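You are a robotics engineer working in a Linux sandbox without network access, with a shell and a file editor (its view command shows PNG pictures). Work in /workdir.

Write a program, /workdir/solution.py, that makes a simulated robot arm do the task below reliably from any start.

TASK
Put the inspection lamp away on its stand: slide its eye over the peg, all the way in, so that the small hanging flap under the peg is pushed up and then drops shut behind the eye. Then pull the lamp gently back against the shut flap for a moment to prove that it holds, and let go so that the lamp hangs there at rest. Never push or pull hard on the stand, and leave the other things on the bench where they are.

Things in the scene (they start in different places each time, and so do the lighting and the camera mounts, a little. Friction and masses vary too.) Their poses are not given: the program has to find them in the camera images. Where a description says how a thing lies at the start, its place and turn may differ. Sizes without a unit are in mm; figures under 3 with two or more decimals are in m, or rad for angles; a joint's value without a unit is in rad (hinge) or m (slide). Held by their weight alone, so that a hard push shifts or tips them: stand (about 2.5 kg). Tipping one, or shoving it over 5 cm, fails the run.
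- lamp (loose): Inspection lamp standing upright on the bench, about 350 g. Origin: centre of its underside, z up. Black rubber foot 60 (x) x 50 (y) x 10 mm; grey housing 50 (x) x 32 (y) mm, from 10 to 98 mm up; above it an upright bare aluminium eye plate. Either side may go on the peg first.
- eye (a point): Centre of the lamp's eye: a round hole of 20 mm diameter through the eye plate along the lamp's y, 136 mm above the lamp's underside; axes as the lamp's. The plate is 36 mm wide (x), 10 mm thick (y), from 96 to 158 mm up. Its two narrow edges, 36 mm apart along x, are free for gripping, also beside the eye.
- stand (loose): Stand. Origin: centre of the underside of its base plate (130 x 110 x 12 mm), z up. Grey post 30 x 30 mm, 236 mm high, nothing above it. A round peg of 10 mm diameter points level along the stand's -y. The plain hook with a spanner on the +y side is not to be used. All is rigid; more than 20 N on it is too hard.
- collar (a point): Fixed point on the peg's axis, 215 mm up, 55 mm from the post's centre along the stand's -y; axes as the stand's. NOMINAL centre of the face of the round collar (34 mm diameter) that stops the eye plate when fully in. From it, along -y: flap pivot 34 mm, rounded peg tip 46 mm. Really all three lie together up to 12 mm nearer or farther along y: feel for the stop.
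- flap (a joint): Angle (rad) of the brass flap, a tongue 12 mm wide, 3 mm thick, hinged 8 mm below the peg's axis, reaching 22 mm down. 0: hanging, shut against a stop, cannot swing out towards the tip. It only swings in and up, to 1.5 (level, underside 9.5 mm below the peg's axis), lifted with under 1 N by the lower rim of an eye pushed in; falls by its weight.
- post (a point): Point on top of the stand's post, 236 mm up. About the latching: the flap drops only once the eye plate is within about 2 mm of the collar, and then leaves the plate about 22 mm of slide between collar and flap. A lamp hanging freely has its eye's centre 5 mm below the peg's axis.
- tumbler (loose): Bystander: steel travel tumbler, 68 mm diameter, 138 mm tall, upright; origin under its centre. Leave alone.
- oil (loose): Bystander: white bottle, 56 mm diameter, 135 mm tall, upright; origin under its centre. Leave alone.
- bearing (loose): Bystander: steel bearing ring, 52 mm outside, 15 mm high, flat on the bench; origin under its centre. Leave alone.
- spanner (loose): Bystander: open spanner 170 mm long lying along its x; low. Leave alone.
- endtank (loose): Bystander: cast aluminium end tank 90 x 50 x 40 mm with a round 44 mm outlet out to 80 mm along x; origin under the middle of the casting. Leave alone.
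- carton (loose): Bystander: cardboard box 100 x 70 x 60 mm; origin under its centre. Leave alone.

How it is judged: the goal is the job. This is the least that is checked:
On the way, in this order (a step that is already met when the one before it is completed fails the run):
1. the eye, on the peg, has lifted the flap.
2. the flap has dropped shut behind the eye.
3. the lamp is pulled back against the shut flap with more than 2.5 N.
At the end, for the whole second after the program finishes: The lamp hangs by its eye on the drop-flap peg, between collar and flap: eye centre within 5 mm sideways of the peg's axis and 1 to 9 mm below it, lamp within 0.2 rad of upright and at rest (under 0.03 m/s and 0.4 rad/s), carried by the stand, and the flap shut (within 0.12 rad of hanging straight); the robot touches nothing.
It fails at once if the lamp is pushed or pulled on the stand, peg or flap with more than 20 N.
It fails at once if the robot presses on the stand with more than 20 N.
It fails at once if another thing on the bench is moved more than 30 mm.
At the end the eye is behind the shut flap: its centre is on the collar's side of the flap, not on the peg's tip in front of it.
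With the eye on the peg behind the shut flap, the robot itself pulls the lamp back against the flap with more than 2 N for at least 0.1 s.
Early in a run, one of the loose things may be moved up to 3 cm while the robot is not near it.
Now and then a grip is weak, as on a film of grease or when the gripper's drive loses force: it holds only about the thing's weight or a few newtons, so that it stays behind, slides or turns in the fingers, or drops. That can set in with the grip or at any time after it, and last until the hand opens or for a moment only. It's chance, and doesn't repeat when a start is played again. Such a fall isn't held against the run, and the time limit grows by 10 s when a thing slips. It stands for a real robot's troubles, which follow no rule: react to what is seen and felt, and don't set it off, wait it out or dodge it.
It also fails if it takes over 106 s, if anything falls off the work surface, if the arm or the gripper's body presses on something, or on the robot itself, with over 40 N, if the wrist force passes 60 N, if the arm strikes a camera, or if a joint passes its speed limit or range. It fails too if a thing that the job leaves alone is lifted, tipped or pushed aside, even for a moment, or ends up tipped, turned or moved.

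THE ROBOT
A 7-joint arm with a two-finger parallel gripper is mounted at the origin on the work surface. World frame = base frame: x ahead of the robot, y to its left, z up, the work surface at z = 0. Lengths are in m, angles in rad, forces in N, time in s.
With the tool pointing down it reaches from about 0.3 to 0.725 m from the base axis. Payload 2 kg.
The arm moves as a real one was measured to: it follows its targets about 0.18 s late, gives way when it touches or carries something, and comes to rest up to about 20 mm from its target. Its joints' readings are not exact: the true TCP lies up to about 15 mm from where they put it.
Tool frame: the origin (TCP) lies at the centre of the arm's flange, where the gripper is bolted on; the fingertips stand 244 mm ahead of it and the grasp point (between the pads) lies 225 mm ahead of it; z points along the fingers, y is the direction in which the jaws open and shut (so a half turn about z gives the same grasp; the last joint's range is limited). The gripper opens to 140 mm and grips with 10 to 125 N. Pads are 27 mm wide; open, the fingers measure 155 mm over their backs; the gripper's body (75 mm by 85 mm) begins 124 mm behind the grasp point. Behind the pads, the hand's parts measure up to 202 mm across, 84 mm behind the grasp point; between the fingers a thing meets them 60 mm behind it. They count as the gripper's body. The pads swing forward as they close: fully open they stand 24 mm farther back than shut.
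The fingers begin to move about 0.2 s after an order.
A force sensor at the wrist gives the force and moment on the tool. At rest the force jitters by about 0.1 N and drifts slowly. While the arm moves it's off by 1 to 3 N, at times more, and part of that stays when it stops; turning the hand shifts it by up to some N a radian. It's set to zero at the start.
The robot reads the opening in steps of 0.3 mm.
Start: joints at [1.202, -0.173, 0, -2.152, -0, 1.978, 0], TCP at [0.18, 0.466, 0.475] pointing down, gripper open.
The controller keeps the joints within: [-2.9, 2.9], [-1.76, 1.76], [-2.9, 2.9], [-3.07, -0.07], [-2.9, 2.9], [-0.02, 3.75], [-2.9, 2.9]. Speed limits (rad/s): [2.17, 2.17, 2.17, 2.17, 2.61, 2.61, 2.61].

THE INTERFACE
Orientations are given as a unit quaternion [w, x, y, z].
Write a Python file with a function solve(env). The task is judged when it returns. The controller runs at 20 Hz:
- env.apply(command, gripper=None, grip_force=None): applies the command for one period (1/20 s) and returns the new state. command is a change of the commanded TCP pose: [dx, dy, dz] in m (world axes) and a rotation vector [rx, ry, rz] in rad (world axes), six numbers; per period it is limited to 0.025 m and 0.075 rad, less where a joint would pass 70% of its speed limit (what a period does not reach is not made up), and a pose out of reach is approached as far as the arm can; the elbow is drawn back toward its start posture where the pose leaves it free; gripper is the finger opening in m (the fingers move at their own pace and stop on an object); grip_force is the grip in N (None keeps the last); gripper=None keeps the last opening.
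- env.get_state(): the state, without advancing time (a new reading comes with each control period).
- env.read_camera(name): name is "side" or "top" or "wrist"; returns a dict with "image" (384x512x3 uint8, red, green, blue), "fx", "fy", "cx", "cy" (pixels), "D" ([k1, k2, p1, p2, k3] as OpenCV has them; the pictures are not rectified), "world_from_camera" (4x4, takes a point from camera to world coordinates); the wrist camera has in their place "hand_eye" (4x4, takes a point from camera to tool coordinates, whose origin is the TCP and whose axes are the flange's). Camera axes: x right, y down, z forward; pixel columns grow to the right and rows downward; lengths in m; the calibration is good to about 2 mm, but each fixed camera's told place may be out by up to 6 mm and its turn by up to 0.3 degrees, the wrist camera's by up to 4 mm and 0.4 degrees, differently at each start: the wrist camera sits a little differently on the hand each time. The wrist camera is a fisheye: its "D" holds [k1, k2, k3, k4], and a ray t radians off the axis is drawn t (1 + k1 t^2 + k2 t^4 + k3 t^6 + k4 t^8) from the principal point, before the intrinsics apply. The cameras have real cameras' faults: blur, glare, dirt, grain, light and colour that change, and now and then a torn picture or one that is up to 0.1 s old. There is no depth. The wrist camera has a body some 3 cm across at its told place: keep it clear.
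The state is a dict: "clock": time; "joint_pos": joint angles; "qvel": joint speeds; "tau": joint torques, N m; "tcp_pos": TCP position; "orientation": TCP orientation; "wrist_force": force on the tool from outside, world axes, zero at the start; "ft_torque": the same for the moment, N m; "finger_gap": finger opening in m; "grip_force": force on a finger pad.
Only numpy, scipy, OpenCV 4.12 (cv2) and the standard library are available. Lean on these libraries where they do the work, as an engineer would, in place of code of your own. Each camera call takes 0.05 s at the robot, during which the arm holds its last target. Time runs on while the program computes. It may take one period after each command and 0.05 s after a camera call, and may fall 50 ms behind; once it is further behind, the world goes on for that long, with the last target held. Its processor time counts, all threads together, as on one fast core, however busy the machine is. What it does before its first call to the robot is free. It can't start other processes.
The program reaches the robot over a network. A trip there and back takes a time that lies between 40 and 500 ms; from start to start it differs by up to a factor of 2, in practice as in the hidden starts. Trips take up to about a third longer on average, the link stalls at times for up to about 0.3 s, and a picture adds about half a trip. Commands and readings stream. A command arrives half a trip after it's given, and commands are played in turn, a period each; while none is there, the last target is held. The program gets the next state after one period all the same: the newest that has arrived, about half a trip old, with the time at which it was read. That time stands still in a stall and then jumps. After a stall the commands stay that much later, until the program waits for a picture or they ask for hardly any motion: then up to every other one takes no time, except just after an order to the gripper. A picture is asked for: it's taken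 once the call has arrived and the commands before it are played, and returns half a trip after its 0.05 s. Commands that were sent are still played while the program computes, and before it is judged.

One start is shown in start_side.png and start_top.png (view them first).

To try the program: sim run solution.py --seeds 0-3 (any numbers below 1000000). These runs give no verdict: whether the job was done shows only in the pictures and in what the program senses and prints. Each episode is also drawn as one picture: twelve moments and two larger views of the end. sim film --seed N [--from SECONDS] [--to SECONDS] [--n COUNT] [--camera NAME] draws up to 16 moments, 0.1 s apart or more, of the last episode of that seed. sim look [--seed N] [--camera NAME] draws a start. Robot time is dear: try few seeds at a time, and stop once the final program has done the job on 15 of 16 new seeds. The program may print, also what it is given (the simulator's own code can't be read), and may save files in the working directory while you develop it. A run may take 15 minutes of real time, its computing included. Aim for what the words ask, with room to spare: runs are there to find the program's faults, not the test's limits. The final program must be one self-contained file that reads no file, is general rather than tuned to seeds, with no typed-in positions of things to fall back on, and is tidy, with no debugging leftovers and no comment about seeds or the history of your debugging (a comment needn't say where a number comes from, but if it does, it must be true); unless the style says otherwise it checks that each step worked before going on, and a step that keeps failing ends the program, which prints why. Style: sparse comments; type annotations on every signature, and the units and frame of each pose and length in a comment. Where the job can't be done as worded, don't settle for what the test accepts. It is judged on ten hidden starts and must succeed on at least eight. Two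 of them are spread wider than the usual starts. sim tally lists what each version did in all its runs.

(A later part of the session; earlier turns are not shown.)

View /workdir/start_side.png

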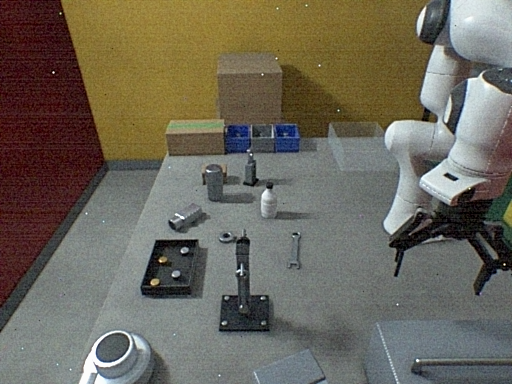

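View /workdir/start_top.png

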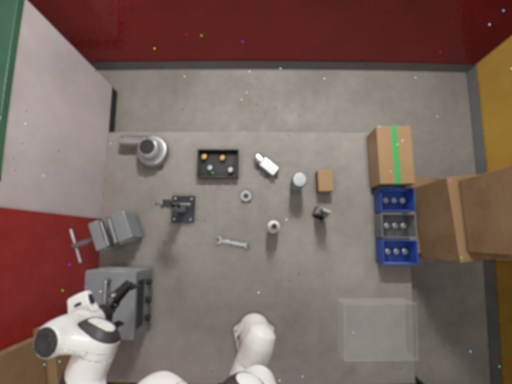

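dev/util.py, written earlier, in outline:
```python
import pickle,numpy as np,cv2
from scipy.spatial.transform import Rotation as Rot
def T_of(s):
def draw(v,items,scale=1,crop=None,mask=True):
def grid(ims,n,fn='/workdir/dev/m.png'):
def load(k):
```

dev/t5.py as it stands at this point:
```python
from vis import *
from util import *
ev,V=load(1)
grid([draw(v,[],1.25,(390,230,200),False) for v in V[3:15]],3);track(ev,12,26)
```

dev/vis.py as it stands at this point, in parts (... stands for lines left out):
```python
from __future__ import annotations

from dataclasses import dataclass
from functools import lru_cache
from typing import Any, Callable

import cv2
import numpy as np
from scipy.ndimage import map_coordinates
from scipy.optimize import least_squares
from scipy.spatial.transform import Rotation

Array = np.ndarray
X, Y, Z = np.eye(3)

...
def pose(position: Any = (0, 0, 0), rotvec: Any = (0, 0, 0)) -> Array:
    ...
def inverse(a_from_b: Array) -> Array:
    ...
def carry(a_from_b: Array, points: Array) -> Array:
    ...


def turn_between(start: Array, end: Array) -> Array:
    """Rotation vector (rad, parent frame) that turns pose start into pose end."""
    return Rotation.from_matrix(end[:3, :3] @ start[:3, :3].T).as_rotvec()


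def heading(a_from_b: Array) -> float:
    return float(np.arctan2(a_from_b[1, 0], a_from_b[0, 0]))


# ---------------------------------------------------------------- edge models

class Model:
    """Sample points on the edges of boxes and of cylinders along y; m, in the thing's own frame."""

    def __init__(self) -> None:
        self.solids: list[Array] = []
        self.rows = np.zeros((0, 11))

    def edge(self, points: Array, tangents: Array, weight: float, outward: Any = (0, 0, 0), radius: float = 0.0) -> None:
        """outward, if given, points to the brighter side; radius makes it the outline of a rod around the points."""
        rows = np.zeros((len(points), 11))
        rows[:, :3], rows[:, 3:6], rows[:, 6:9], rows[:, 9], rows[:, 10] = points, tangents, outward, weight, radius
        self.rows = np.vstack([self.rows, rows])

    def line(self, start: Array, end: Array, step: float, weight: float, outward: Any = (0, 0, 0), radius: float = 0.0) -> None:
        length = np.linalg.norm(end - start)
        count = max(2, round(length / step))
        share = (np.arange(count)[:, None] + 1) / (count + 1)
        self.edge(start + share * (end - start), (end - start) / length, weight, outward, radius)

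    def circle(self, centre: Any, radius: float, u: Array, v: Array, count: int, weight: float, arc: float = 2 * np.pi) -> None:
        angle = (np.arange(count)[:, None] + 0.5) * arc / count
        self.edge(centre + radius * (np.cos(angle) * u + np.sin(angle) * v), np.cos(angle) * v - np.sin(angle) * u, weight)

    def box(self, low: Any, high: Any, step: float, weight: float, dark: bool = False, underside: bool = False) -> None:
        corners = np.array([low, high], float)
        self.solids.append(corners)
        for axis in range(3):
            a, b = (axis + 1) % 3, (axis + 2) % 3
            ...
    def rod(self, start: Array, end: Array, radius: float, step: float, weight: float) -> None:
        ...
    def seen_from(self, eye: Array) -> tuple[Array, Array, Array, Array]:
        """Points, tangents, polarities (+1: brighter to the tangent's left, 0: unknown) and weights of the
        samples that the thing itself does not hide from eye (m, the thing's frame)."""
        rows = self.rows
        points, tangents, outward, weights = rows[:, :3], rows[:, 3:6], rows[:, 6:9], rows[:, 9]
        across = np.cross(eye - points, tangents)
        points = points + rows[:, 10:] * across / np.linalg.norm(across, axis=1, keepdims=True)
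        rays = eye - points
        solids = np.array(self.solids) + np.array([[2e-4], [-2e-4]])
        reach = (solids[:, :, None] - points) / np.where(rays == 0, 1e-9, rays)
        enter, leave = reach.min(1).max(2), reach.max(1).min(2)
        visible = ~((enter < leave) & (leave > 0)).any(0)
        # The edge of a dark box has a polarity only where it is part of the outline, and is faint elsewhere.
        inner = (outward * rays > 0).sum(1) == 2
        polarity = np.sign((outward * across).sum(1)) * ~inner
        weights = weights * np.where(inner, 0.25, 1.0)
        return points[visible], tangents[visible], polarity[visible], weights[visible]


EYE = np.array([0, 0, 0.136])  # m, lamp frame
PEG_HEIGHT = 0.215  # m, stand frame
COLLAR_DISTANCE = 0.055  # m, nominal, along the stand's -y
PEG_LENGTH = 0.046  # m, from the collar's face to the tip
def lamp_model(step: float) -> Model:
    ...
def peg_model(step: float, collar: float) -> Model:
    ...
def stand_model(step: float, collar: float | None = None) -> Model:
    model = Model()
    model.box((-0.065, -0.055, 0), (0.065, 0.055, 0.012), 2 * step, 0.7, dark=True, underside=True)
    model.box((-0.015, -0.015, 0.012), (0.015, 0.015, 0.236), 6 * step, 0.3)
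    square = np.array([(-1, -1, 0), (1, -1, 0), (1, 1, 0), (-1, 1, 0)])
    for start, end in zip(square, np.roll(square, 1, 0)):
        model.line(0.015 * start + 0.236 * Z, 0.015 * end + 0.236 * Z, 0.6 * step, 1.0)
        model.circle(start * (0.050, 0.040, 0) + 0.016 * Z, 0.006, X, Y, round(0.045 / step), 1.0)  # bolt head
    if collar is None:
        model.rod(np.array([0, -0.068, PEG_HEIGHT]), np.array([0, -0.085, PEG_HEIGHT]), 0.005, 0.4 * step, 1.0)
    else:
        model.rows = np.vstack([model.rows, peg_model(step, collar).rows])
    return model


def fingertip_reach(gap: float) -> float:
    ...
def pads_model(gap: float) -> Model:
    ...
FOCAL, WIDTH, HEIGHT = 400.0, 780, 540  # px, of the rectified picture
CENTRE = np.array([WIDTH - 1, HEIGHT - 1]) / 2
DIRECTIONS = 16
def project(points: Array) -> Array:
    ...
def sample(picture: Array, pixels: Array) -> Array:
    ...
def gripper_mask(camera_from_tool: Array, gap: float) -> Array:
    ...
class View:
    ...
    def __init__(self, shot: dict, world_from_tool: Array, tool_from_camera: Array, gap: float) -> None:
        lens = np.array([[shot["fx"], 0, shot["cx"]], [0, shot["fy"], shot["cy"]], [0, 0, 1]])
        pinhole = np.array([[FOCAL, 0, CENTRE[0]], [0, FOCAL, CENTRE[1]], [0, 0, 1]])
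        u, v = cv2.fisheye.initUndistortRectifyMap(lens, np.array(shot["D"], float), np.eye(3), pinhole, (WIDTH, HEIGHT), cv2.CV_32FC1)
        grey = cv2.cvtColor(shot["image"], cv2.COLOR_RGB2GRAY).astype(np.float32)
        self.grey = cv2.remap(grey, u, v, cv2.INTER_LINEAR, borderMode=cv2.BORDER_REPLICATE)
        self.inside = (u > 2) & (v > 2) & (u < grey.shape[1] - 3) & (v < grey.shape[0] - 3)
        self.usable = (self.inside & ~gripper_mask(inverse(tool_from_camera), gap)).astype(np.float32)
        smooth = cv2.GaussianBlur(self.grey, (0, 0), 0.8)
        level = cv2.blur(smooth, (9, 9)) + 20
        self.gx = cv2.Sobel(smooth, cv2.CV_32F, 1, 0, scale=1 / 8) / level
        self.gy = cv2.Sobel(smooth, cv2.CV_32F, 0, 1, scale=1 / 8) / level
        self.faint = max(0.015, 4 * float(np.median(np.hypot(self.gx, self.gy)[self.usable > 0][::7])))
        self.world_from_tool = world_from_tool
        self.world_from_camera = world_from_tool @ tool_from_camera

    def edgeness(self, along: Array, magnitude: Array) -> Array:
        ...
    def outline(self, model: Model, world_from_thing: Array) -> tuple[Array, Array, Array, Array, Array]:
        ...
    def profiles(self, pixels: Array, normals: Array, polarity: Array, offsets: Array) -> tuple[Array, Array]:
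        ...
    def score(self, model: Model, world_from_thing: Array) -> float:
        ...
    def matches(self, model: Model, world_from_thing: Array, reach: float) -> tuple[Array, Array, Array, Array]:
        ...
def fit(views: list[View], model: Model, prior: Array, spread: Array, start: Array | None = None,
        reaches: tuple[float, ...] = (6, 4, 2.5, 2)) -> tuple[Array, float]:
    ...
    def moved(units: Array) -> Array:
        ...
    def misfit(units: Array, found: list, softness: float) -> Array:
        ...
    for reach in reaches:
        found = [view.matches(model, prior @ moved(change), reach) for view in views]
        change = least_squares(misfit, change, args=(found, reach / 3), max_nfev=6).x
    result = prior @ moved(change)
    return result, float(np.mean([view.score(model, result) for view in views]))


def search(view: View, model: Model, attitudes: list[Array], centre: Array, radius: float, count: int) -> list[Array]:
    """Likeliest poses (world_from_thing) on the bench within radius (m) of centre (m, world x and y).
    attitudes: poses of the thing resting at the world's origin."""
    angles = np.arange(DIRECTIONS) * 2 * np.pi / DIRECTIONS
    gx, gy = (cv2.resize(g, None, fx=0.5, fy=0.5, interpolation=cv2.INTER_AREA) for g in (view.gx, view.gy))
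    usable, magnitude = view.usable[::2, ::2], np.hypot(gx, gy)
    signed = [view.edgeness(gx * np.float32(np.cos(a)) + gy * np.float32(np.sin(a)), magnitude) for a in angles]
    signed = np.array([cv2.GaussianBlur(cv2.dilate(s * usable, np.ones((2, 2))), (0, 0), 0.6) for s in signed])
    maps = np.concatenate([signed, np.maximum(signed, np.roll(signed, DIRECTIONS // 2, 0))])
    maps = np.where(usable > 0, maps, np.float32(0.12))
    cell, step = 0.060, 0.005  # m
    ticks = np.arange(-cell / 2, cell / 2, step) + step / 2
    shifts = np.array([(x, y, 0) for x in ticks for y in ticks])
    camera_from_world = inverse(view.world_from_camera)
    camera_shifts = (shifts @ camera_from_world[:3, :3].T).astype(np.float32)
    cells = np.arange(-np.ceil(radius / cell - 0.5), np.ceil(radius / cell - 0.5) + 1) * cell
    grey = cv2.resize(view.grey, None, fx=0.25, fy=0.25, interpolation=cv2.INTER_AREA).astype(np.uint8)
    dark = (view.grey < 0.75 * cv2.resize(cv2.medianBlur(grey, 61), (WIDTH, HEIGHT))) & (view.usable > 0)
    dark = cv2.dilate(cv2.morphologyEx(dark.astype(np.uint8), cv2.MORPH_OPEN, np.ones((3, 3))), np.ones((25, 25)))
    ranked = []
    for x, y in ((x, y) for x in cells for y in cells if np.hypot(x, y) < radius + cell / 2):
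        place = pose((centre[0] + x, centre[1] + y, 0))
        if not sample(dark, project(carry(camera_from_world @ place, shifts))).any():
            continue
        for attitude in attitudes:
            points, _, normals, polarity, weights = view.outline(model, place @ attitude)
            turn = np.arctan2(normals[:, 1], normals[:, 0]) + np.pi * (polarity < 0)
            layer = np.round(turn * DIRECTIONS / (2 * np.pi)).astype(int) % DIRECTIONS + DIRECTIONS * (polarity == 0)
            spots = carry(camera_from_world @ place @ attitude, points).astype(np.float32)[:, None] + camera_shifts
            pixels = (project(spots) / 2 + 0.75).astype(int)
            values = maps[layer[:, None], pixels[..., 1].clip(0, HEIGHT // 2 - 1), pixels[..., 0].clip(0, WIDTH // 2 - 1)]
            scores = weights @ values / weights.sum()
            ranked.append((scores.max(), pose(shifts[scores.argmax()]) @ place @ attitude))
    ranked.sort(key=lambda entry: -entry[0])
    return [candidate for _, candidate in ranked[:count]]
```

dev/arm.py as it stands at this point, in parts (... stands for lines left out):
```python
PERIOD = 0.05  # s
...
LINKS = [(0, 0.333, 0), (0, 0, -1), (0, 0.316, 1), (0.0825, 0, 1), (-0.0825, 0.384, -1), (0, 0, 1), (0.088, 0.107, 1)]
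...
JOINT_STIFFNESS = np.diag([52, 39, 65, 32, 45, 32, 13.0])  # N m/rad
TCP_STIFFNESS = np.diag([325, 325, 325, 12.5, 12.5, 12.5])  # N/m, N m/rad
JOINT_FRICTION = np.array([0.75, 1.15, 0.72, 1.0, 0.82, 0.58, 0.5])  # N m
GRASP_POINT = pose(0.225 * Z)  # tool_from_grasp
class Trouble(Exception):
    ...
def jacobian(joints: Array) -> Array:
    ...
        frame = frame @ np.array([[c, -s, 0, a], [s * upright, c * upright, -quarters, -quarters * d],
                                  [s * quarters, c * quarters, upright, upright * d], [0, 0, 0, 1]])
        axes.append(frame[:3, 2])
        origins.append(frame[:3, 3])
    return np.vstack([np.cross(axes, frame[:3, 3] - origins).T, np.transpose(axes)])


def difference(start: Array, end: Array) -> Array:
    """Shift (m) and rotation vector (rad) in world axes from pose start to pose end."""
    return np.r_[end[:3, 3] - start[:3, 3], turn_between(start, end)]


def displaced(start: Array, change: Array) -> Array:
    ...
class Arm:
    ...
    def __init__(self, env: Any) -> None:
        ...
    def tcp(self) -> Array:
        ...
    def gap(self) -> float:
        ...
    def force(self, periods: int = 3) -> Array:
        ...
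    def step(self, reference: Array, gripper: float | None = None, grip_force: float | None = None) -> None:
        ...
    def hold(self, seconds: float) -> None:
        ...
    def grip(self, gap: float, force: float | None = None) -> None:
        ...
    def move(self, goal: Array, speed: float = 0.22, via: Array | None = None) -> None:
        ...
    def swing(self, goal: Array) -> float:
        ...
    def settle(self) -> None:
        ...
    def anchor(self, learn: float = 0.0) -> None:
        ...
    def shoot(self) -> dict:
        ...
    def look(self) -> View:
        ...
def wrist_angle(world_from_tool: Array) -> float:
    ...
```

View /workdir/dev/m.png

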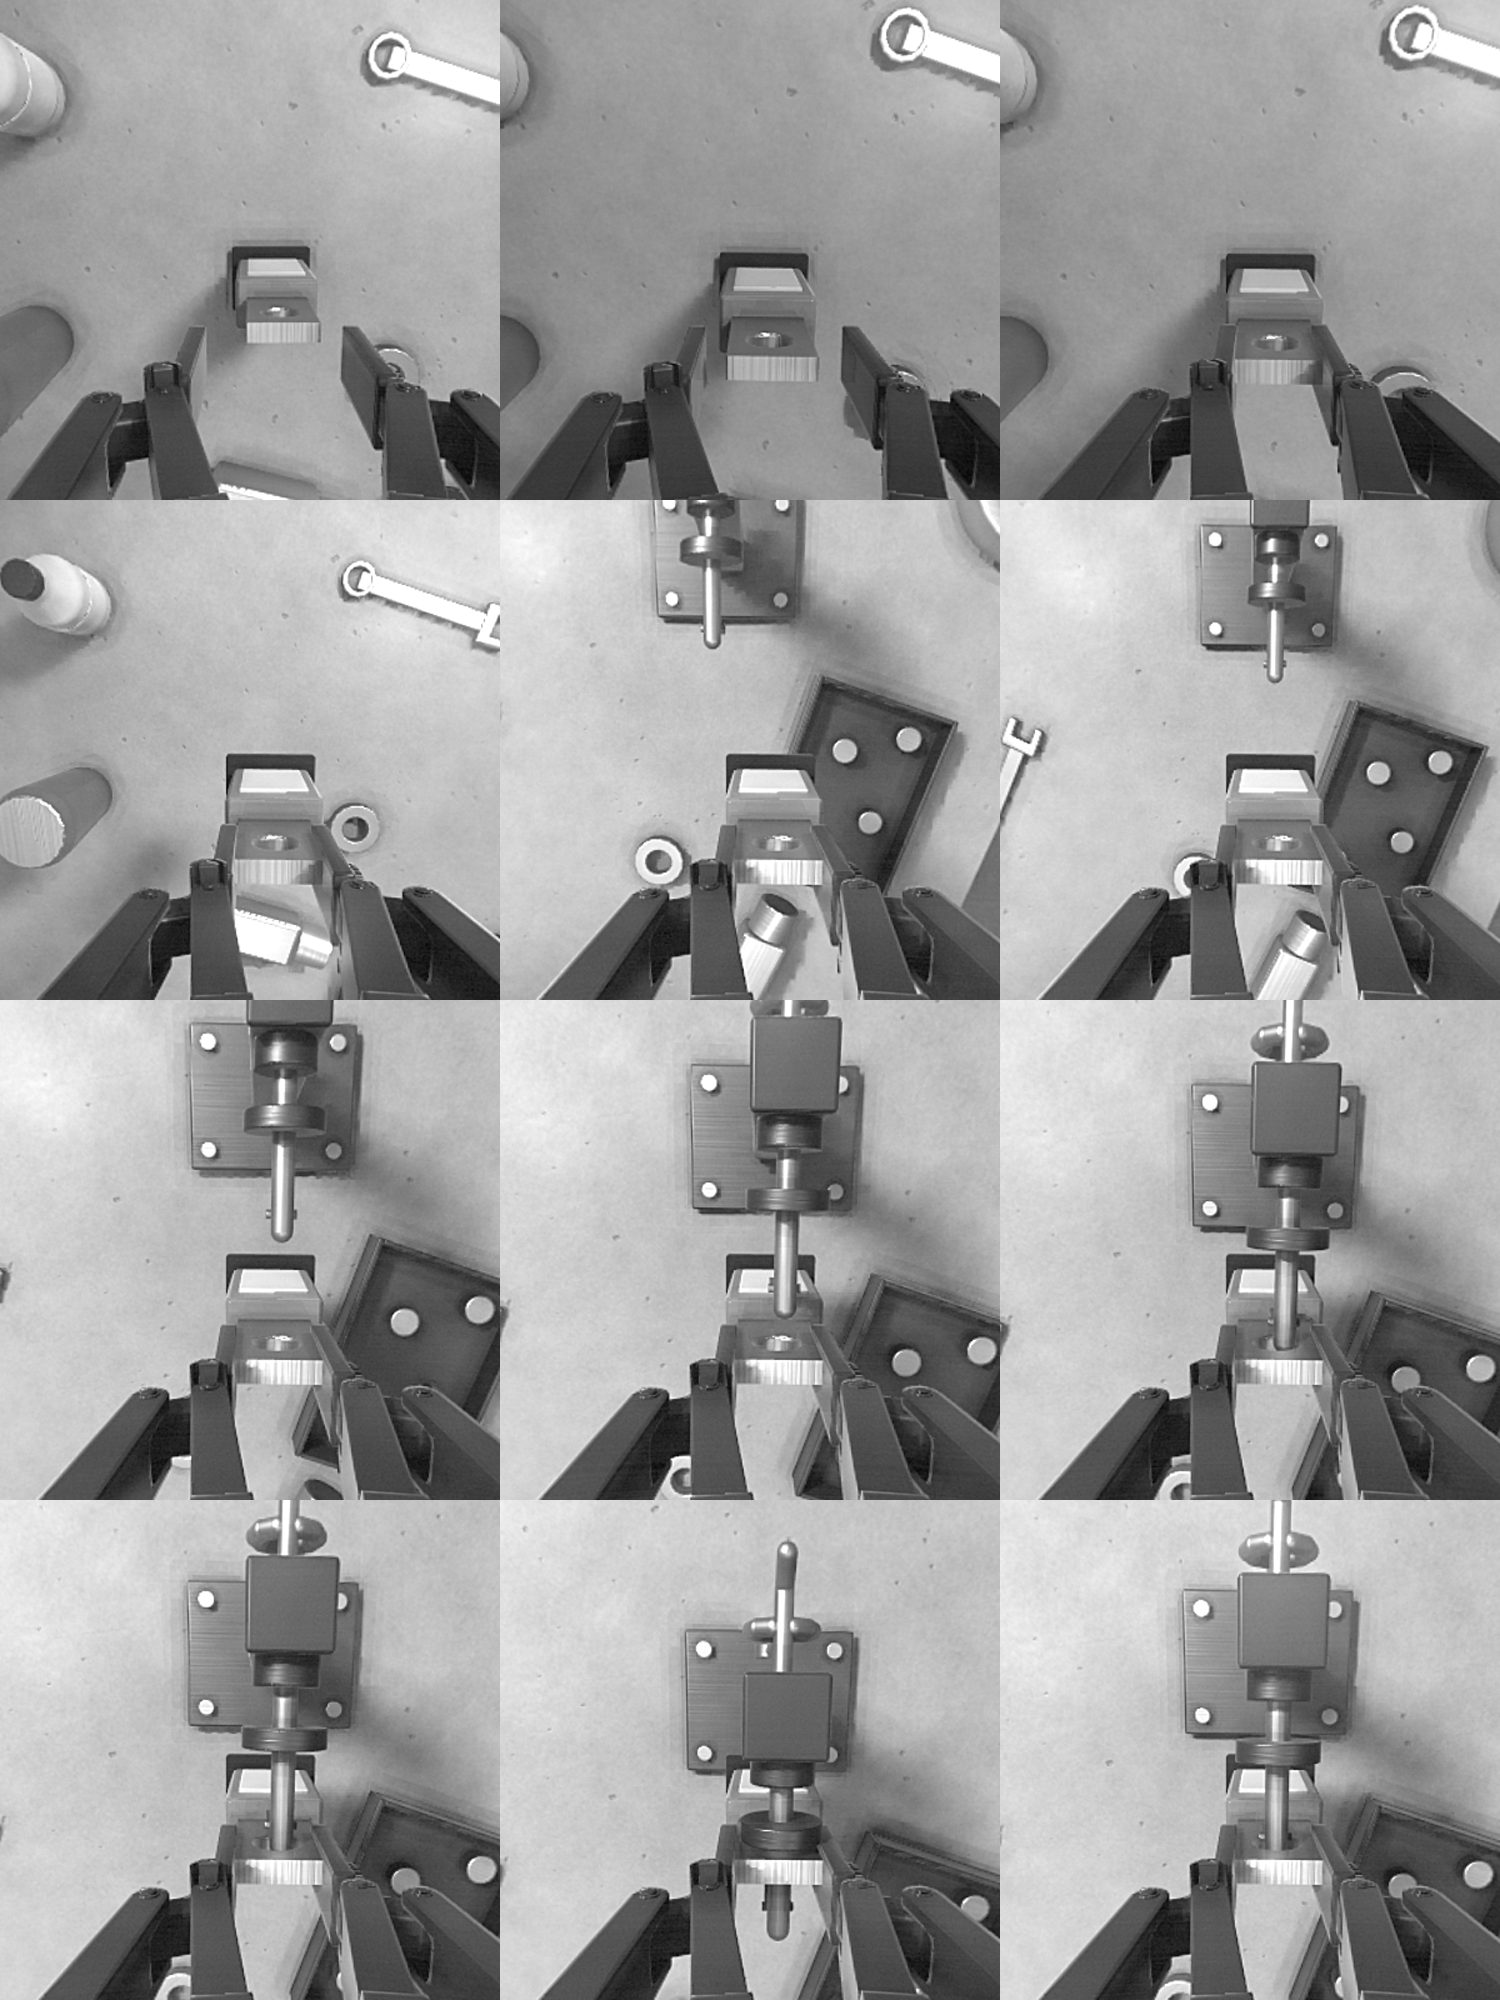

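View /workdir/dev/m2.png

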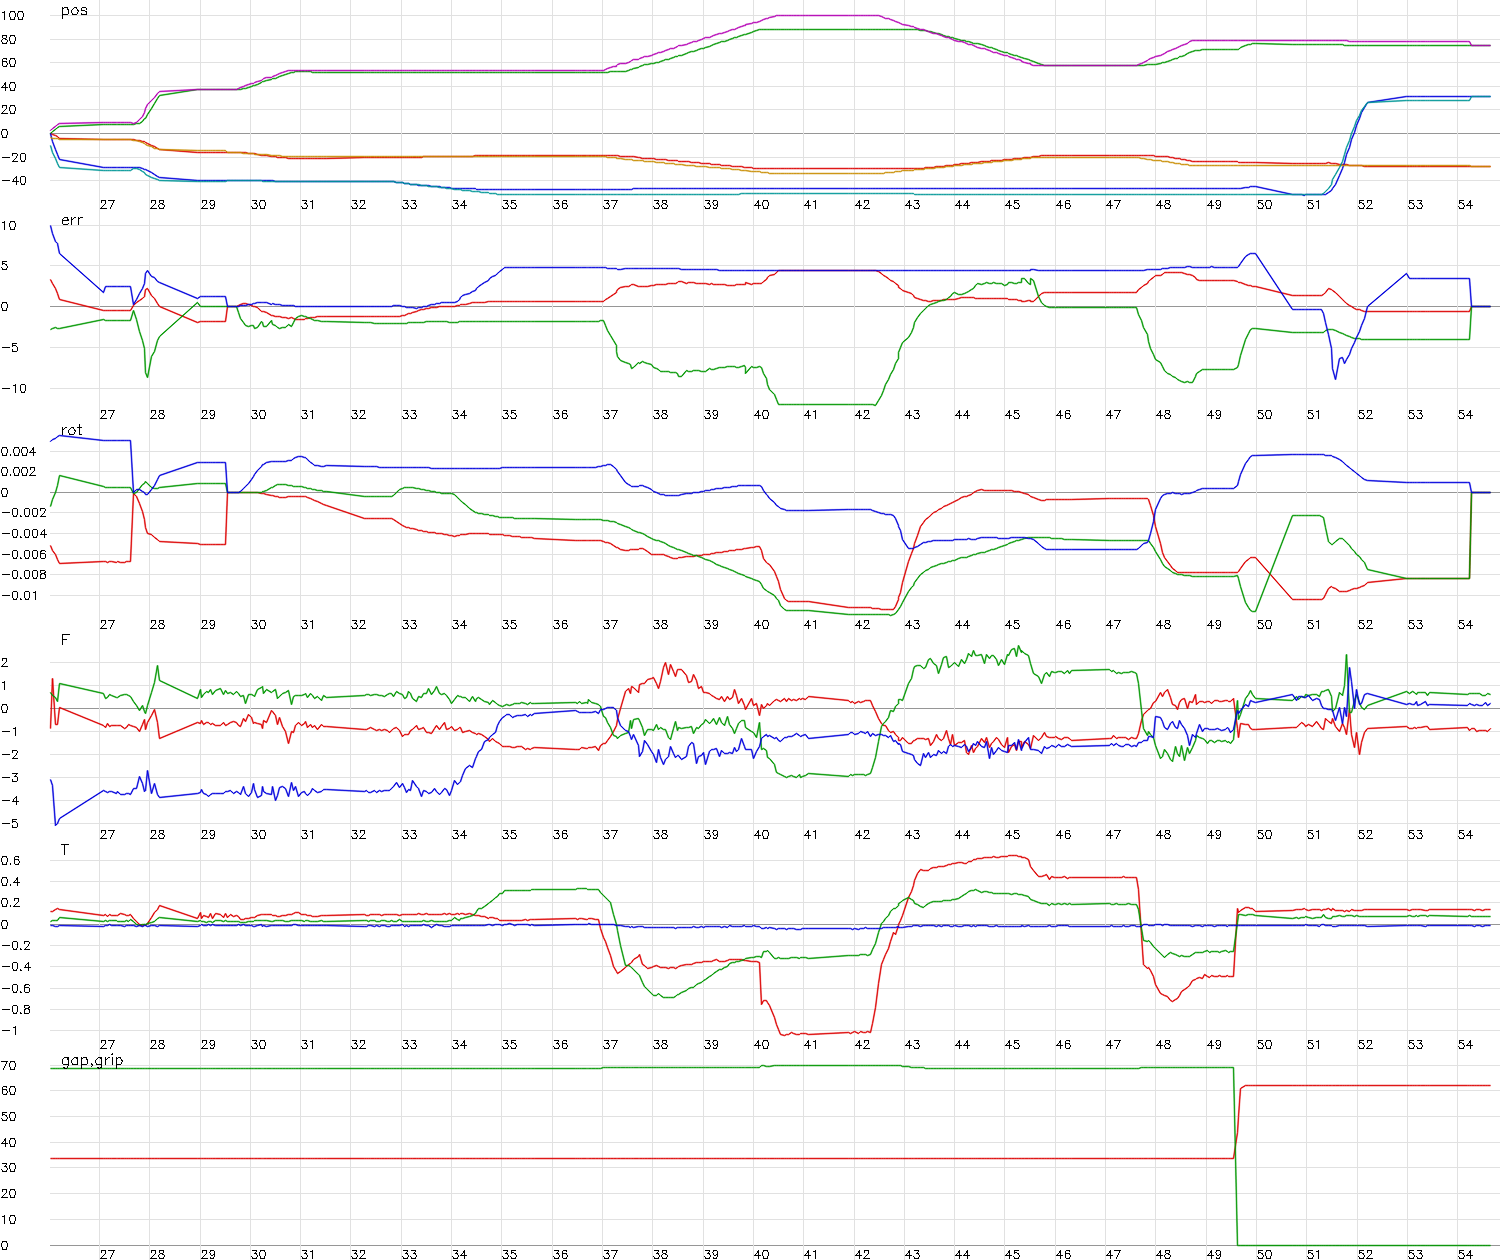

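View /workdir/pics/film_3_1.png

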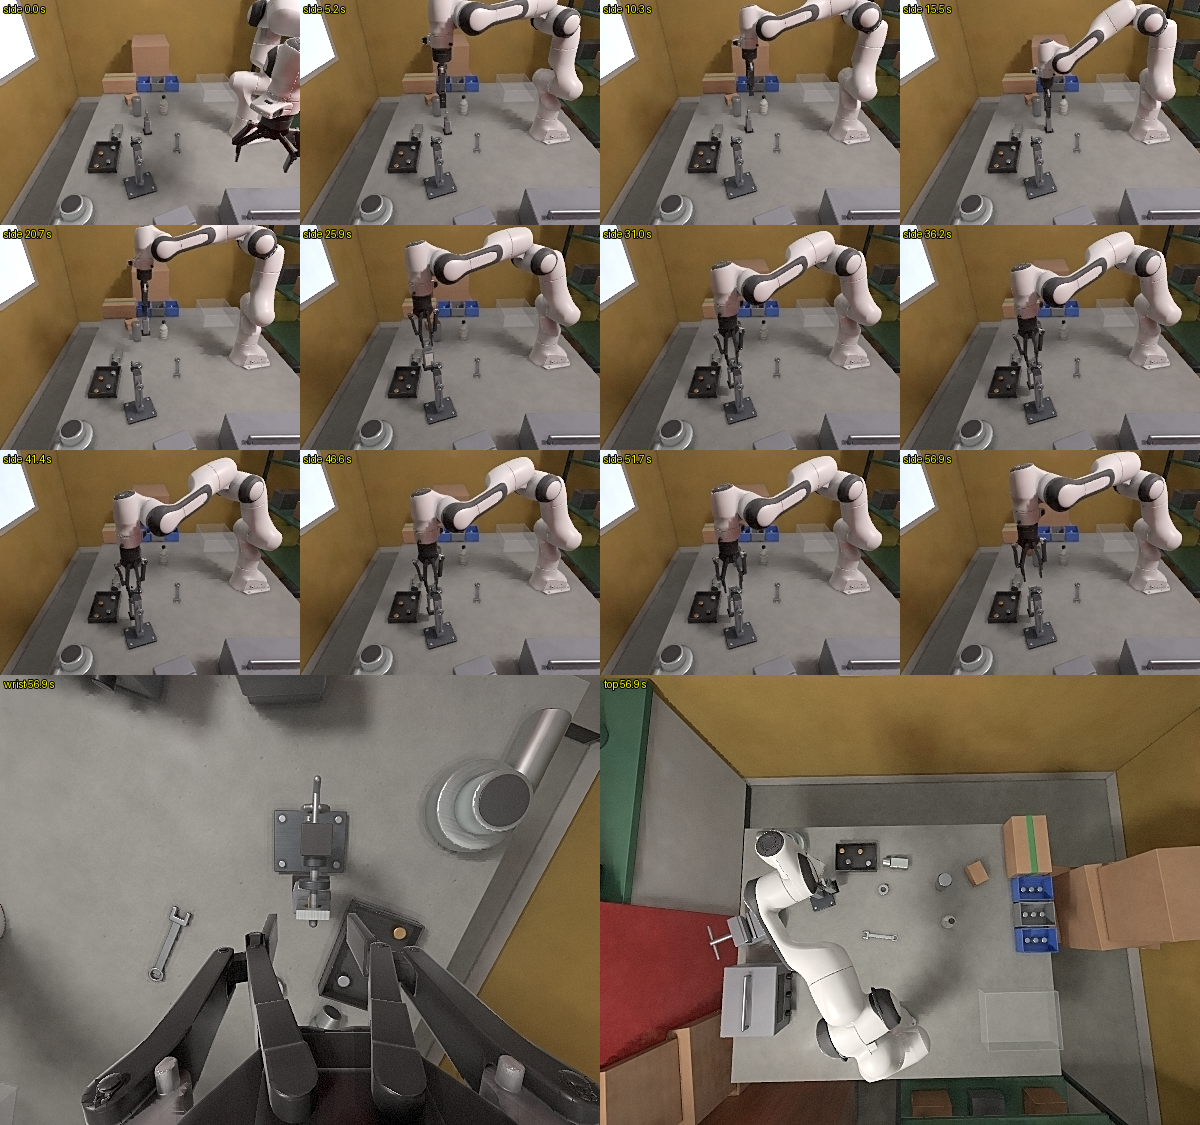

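```bash
cd /workdir/dev; cat > t5.py <<'E'
from vis import *
from util import *
np.set_printoptions(suppress=True,precision=4,linewidth=200)
ev,V=load(1)
S=pose((.6013,.3351,.0014),(.005,.001,.314));BENCH=np.array([.02,.02,.006,.02,.02,.2])
ims=[]
for i in (8,9,10):
    v=V[i];best=[]
    for dz in (-.008,0,.008):
      for tx in (-.02,0,.02):
        for ty in (-.02,0,.02):
          best.append(fit([v],stand_model(.004),S,BENCH,S@pose((0,0,.12+dz),(tx,ty,0))@pose(-.12*Z)))
    best.sort(key=lambda e:-e[1]);T,s=best[0];print(i,T[:3,3]*1e3,turn_between(np.eye(4),T),np.round([b[1] for b in best],2))
    ims.append(draw(v,[(stand_model(.004,.043),T)],2.1,(400,120,120),False))
L=pose((.5533,-.0715,0),(-.02,.014,1.745))
for i in (3,4,5):
    v=V[i];T,s=fit([v],lamp_model(.003),L,BENCH);print(i,T[:3,3]*1e3,turn_between(np.eye(4),T),s)
    ims.append(draw(v,[(lamp_model(.003),T)],3.6,(410,285,70),False))
for i in (12,13,14): ims.append(draw(V[i],[],3.6,(410,305,70),False))
grid(ims,3)
E
python3 t5.py
```

View /workdir/dev/m.png

```text
8 [599.0083 337.5562  -8.4109] [-0.0256  0.0073  0.3153] [0.71 0.71 0.69 0.69 0.69 0.68 0.67 0.67 0.67 0.67 0.67 0.67 0.67 0.67 0.67 0.64 0.63 0.62 0.62 0.62 0.62 0.61 0.6  0.6  0.6  0.6  0.52]
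9 [602.3952 336.9483   6.9834] [-0.0011 -0.0092  0.314 ] [0.58 0.58 0.57 0.57 0.57 0.56 0.56 0.54 0.54 0.54 0.54 0.54 0.54 0.52 0.51 0.49 0.49 0.49 0.49 0.45 0.44 0.44 0.44 0.44 0.43 0.43 0.41]
10 [599.5161 341.3655  -3.4366] [0.0378 0.0126 0.3226] [0.6  0.6  0.55 0.54 0.54 0.54 0.54 0.53 0.53 0.53 0.53 0.51 0.51 0.51 0.5  0.5  0.5  0.49 0.49 0.49 0.49 0.49 0.48 0.47 0.47 0.46 0.43]
3 [554.4628 -68.9356  -2.8248] [-0.0185  0.015   1.7421] 0.7723557130680423
4 [552.7727 -69.1384   8.6389] [-0.0242 -0.0044  1.7454] 0.654256430092435
5 [553.5289 -69.9483   5.0312] [-0.0238  0.0049  1.7471] 0.6590293581057576
```

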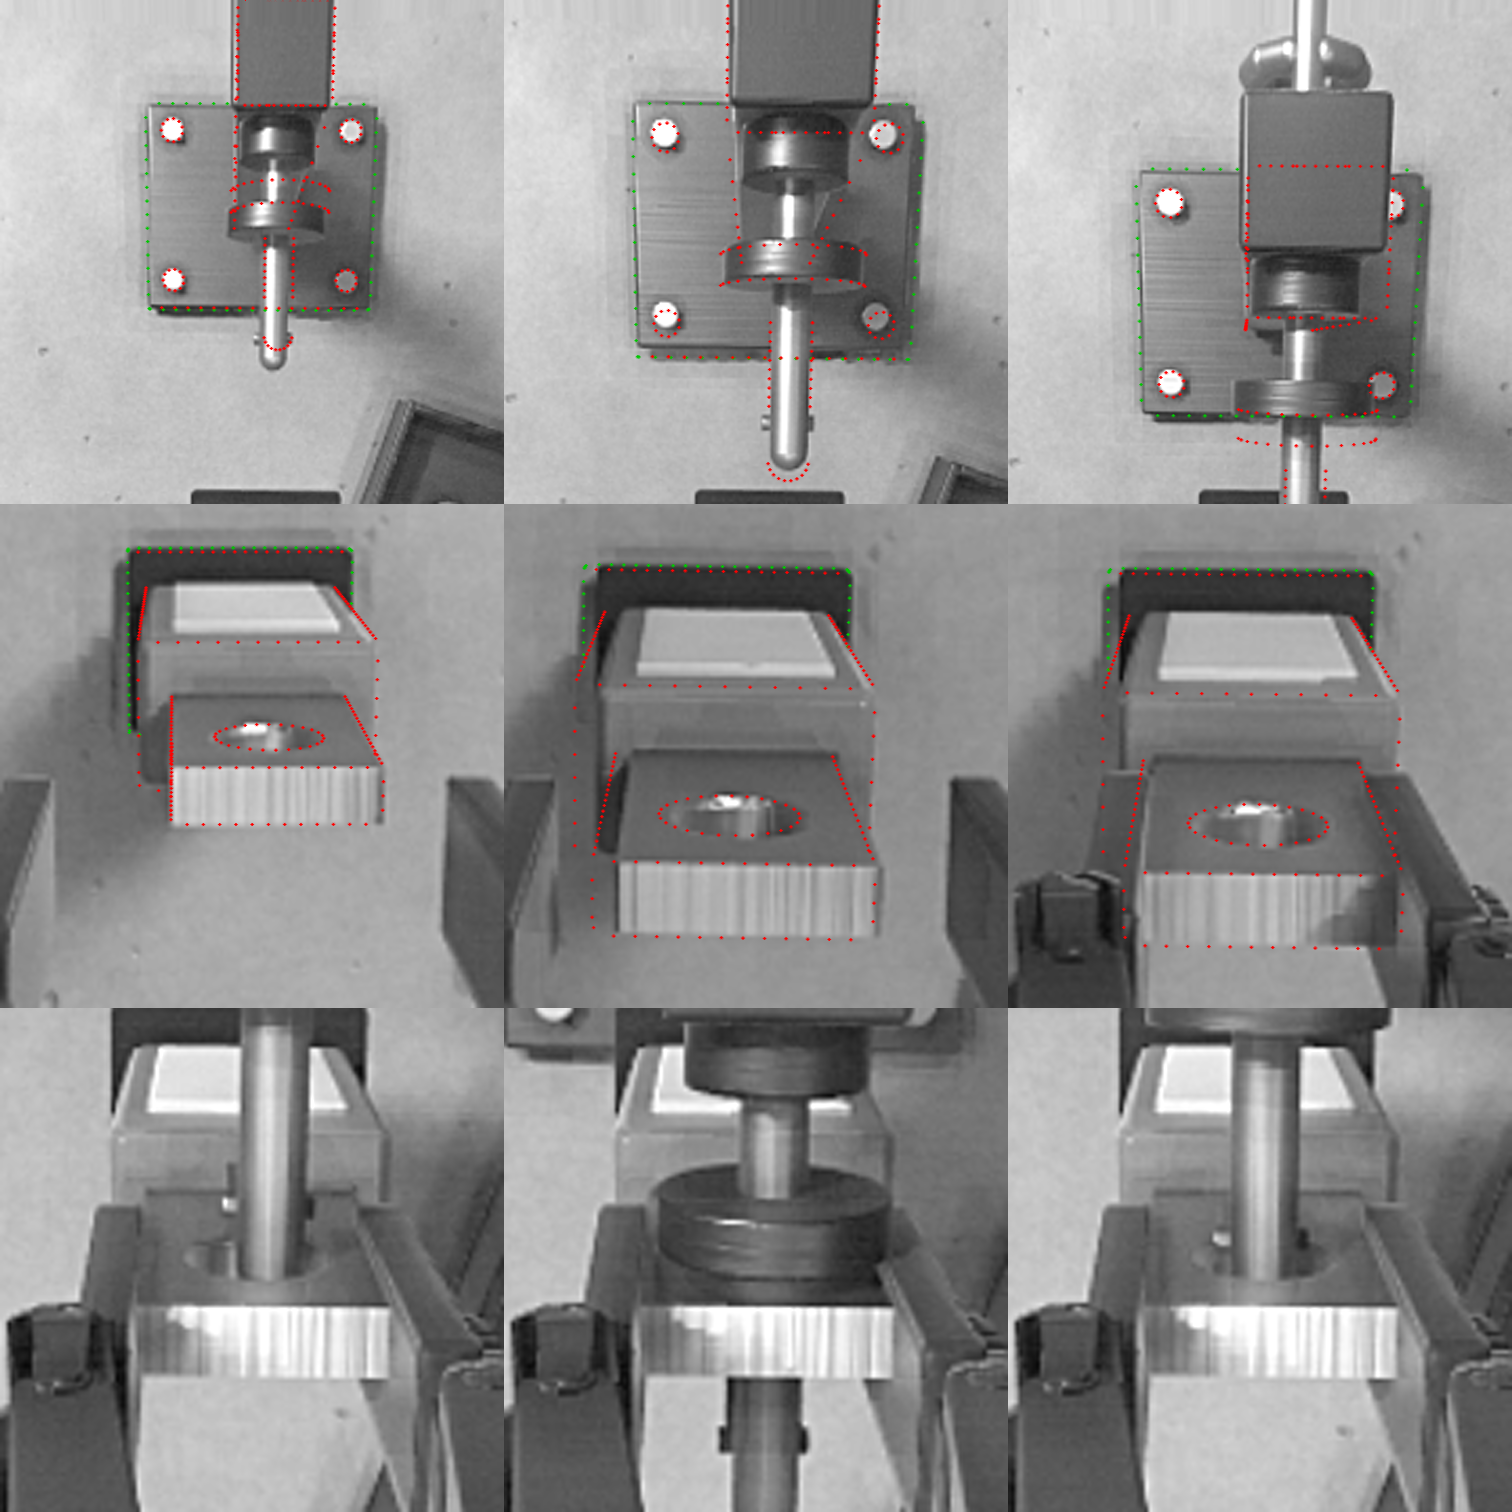

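```bash
cd /workdir/dev; python3 - <<'E'
s=open('vis.py').read()
a=s.index('def fit(');b=s.index('def search(')
s=s[:a]+'''def scan(view: View, model: Model, prior: Array, spread: Array) -> Array:
    """Best pose (world_from_thing) on grids around prior. Each sample's edge profile is read once, and three
    coupled coordinates at a time are tried exhaustively, which keeps neighbouring parallel edges apart."""
    points, pixels, normals, polarity, weights = view.outline(model, prior)
    offsets = np.arange(-30, 30.1, 0.5)
    edgeness = view.profiles(pixels, normals, polarity, offsets)[1]
    edgeness = np.where(sample(view.usable, pixels[:, None] + offsets[:, None] * normals[:, None]) > 0.5, edgeness, 0.15)
    edgeness = gaussian_filter1d(maximum_filter1d(edgeness, 3), 1.2).astype(np.float32)
    camera_from_thing = inverse(view.world_from_camera) @ prior
    pivot = np.average(points, 0, weights)
    sight = inverse(camera_from_thing)[:3, 3] - pivot
    deep = int(np.abs(sight).argmax())
    a, b = (deep + 1) % 3, (deep + 2) % 3
    basis = np.eye(3)
    basis[deep] = sight / sight[deep]

    def moved(change: Array) -> Array:
        return pose(pivot + change[:3] @ basis, change[3:]) @ pose(-pivot)

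    slopes = np.array([((project(carry(camera_from_thing @ moved(1e-4 * unit), points)) - pixels) * normals).sum(1)
                       for unit in np.eye(6)], np.float32) / 1e-4
    strides = np.minimum(0.9 / np.percentile(np.abs(slopes), 90, axis=1), spread)
    rows = np.arange(len(points)) * len(offsets)
    change = np.zeros(6)
    for block in [(3 + deep, a, b), (a, 3 + b, deep), (b, 3 + a, deep)] * 2:
        ticks = [strides[k] * np.arange(-(n := min(11, int(2.2 * spread[k] / strides[k]))), n + 1) for k in block]
        trials = np.tile(change, (np.prod([len(t) for t in ticks]), 1))
        trials[:, block] += np.stack(np.meshgrid(*ticks), -1).reshape(-1, 3)
        columns = (2 * trials.astype(np.float32) @ slopes + len(offsets) / 2).astype(int).clip(0, len(offsets) - 1)
        merit = edgeness.ravel()[rows + columns] @ weights / weights.sum() - 0.006 * ((trials / spread) ** 2).sum(1)
        change = trials[merit.argmax()]
    return prior @ moved(change)


def polish(view: View, model: Model, prior: Array, spread: Array, start: Array) -> Array:
    """Least-squares pose (world_from_thing) that lays the model's edges on those next to them at start."""
    camera_from_thing = inverse(view.world_from_camera) @ prior
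    change = difference(np.eye(4), inverse(prior) @ start) / spread

    def moved(units: Array) -> Array:
        return pose(units[:3] * spread[:3], units[3:] * spread[3:])

    def misfit(units: Array, points: Array, pixels: Array, normals: Array, weights: Array) -> Array:
        distance = ((project(carry(camera_from_thing @ moved(units), points)) - pixels) * normals).sum(1)
        return np.r_[units, np.sign(distance) * np.sqrt(weights * np.log1p((distance / 0.8) ** 2))]

    for reach in (2.5, 2.0, 1.5):
        change = least_squares(misfit, change, args=view.matches(model, prior @ moved(change), reach), max_nfev=6).x
    return prior @ moved(change)


def fit(view: View, model: Model, prior: Array, spread: Array) -> tuple[Array, float]:
    """The thing's pose (world_from_thing) in the picture, and its score.
    spread: how far it may be from prior, as three lengths (m) and three angles (rad) in the thing's frame."""
    results = [polish(view, model, prior, spread, start) for start in (prior, scan(view, model, prior, spread))]
    return max(((result, view.score(model, result)) for result in results), key=lambda entry: entry[1])


'''+s[b:]
s=s.replace("from scipy.ndimage import map_coordinates","from scipy.ndimage import gaussian_filter1d, map_coordinates, maximum_filter1d")
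s=s.replace("max(0.015, 4 *","max(0.03, 4 *")
s=s.replace('''weight: float, arc: float = 2 * np.pi) -> None:
        angle = (np.arange(count)[:, None] + 0.5) * arc / count
        self.edge(centre + radius * (np.cos(angle) * u + np.sin(angle) * v), np.cos(angle) * v - np.sin(angle) * u, weight)
''','''weight: float,
               arc: float = 2 * np.pi, bright: bool = False) -> None:
        angle = (np.arange(count)[:, None] + 0.5) * arc / count
        radial = np.cos(angle) * u + np.sin(angle) * v
        self.edge(centre + radius * radial, np.cos(angle) * v - np.sin(angle) * u, weight, -0.5 * radial * bright)
''').replace("round(0.045 / step), 1.0)  # bolt head","round(0.045 / step), 1.0, bright=True)  # bolt head")
s=s.replace("inner = (outward * rays > 0).sum(1) == 2","inner = (np.trunc(outward) * rays > 0).sum(1) == 2")
t=open('arm.py').read()
a=t.index('def difference');b=t.index('class Arm')
blk=t[a:b];open('arm.py','w').write(t[:a]+t[b:])
s=s.replace("def heading(",blk+"def heading(")
open('vis.py','w').write(s)
E
cat > t5.py <<'E'
from vis import *
from util import *
import time
np.set_printoptions(suppress=True,precision=3,linewidth=200)
ev,V=load(1)
S=pose((.6013,.3351,.0014),(.005,.001,.314));BENCH=np.array([.008,.008,.006,.02,.02,.05])
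ims=[];Ss={}
for i in (7,8,9,10,11,12,13,14,16):
    v=V[i];t=time.process_time()
    T,s=fit(v,stand_model(.004),S,BENCH);t=time.process_time()-t
    cs=np.arange(.041,.0695,.001);sc=[v.score(peg_model(.003,c),T) for c in cs]
    T,s2=fit(v,stand_model(.004,cs[np.argmax(sc)]),T,BENCH);Ss[i]=T
    print(i,carry(T,np.array([0,-.09,.215]))*1e3,turn_between(np.eye(4),T),round(s,2),round(s2,2),cs[np.argmax(sc)].round(3),round(max(sc),2),round(t,2))
    if i in (8,9,10,11,13,16): ims.append(draw(v,[(stand_model(.004,cs[np.argmax(sc)]),T)],2.1,(400,120+(i>9)*60,120),False))
L=pose((.5533,-.0715,0),(-.02,.014,1.745))
for i in (2,3,4,5):
    v=V[i];T,s=fit(v,lamp_model(.003),L,BENCH);print(i,carry(T,EYE)*1e3,turn_between(np.eye(4),T),s)
    if i>2: ims.append(draw(v,[(lamp_model(.003),T)],3.6,(410,285,70),False))
H=inverse(v.world_from_tool)@T
for i in range(5,15):
    v=V[i];T,s=fit(v,lamp_model(.003),v.world_from_tool@H,BENCH*.5);print(i,carry(inverse(v.world_from_tool)@T,EYE)*1e3,turn_between(H,inverse(v.world_from_tool)@T),round(s,2),(carry(inverse(Ss[i])@T,EYE)-.215*Z)*1e3 if i in Ss else '')
grid(ims,3)
E
OMP_NUM_THREADS=1 python3 t5.py
```

View /workdir/dev/m.png

```text
7 [628.354 250.86  209.31 ] [0.008 0.004 0.307] 0.52 0.53 0.043 0.49 0.65
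8 [626.36  257.203 208.697] [-0.025  0.006  0.305] 0.66 0.66 0.05 0.54 0.28
9 [626.091 259.299 213.876] [-0.022 -0.001  0.31 ] 0.65 0.63 0.05 0.61 0.46
10 [626.271 259.797 215.727] [-0.023 -0.002  0.312] 0.68 0.68 0.049 0.64 0.63
11 [626.407 260.366 214.557] [-0.024 -0.002  0.311] 0.67 0.68 0.05 0.65 0.27
12 [626.327 260.556 214.447] [-0.024 -0.002  0.312] 0.68 0.69 0.05 0.58 0.3
13 [629.499 252.754 211.702] [ 0.021 -0.001  0.321] 0.63 0.59 0.045 0.53 0.31
14 [626.329 259.815 218.434] [-0.022 -0.005  0.315] 0.63 0.66 0.048 0.53 0.43
16 [626.21  258.41  215.947] [-0.025 -0.008  0.309] 0.62 0.64 0.05 0.58 0.26
2 [552.361 -69.227 133.951] [-0.017  0.013  1.743] 0.7168763314035328
3 [553.946 -66.142 133.049] [-0.018  0.015  1.742] 0.7109430457712587
4 [554.14  -64.575 131.161] [-0.014  0.017  1.744] 0.6933404482529076
5 [554.881 -65.795 130.504] [-0.011  0.016  1.748] 0.6482545604508383
5 [ -5.038  -0.602 230.48 ] [-0. -0. -0.] 0.65 
6 [ -5.038  -0.602 230.48 ] [ 0.  0. -0.] 0.67 
7 [ -4.97   -0.818 230.286] [-0.002  0.002  0.009] 0.66 [  33.206 -177.135   90.433]
8 [ -5.038  -0.602 230.48 ] [-0. -0. -0.] 0.69 [  -2.644 -171.497  101.25 ]
9 [ -5.038  -0.602 230.48 ] [ 0. -0. -0.] 0.68 [  -1.321 -143.407    7.399]
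10 [ -5.038  -0.602 230.48 ] [-0. -0. -0.] 0.62 [  -2.742 -111.906   -4.312]
11 [ -5.038  -0.602 230.48 ] [ 0. -0. -0.] 0.58 [ -3.054 -97.519  -3.913]
12 [ -5.038  -0.602 230.48 ] [-0. -0. -0.] 0.57 [ -1.261 -97.877 -10.324]
13 [ -4.195  -0.773 231.557] [-0.003  0.018  0.01 ] 0.61 [ -0.547 -52.639  -8.734]
14 [ -0.102  -0.36  230.778] [-0.001  0.017  0.021] 0.44 [  0.775 -96.727 -14.253]
```

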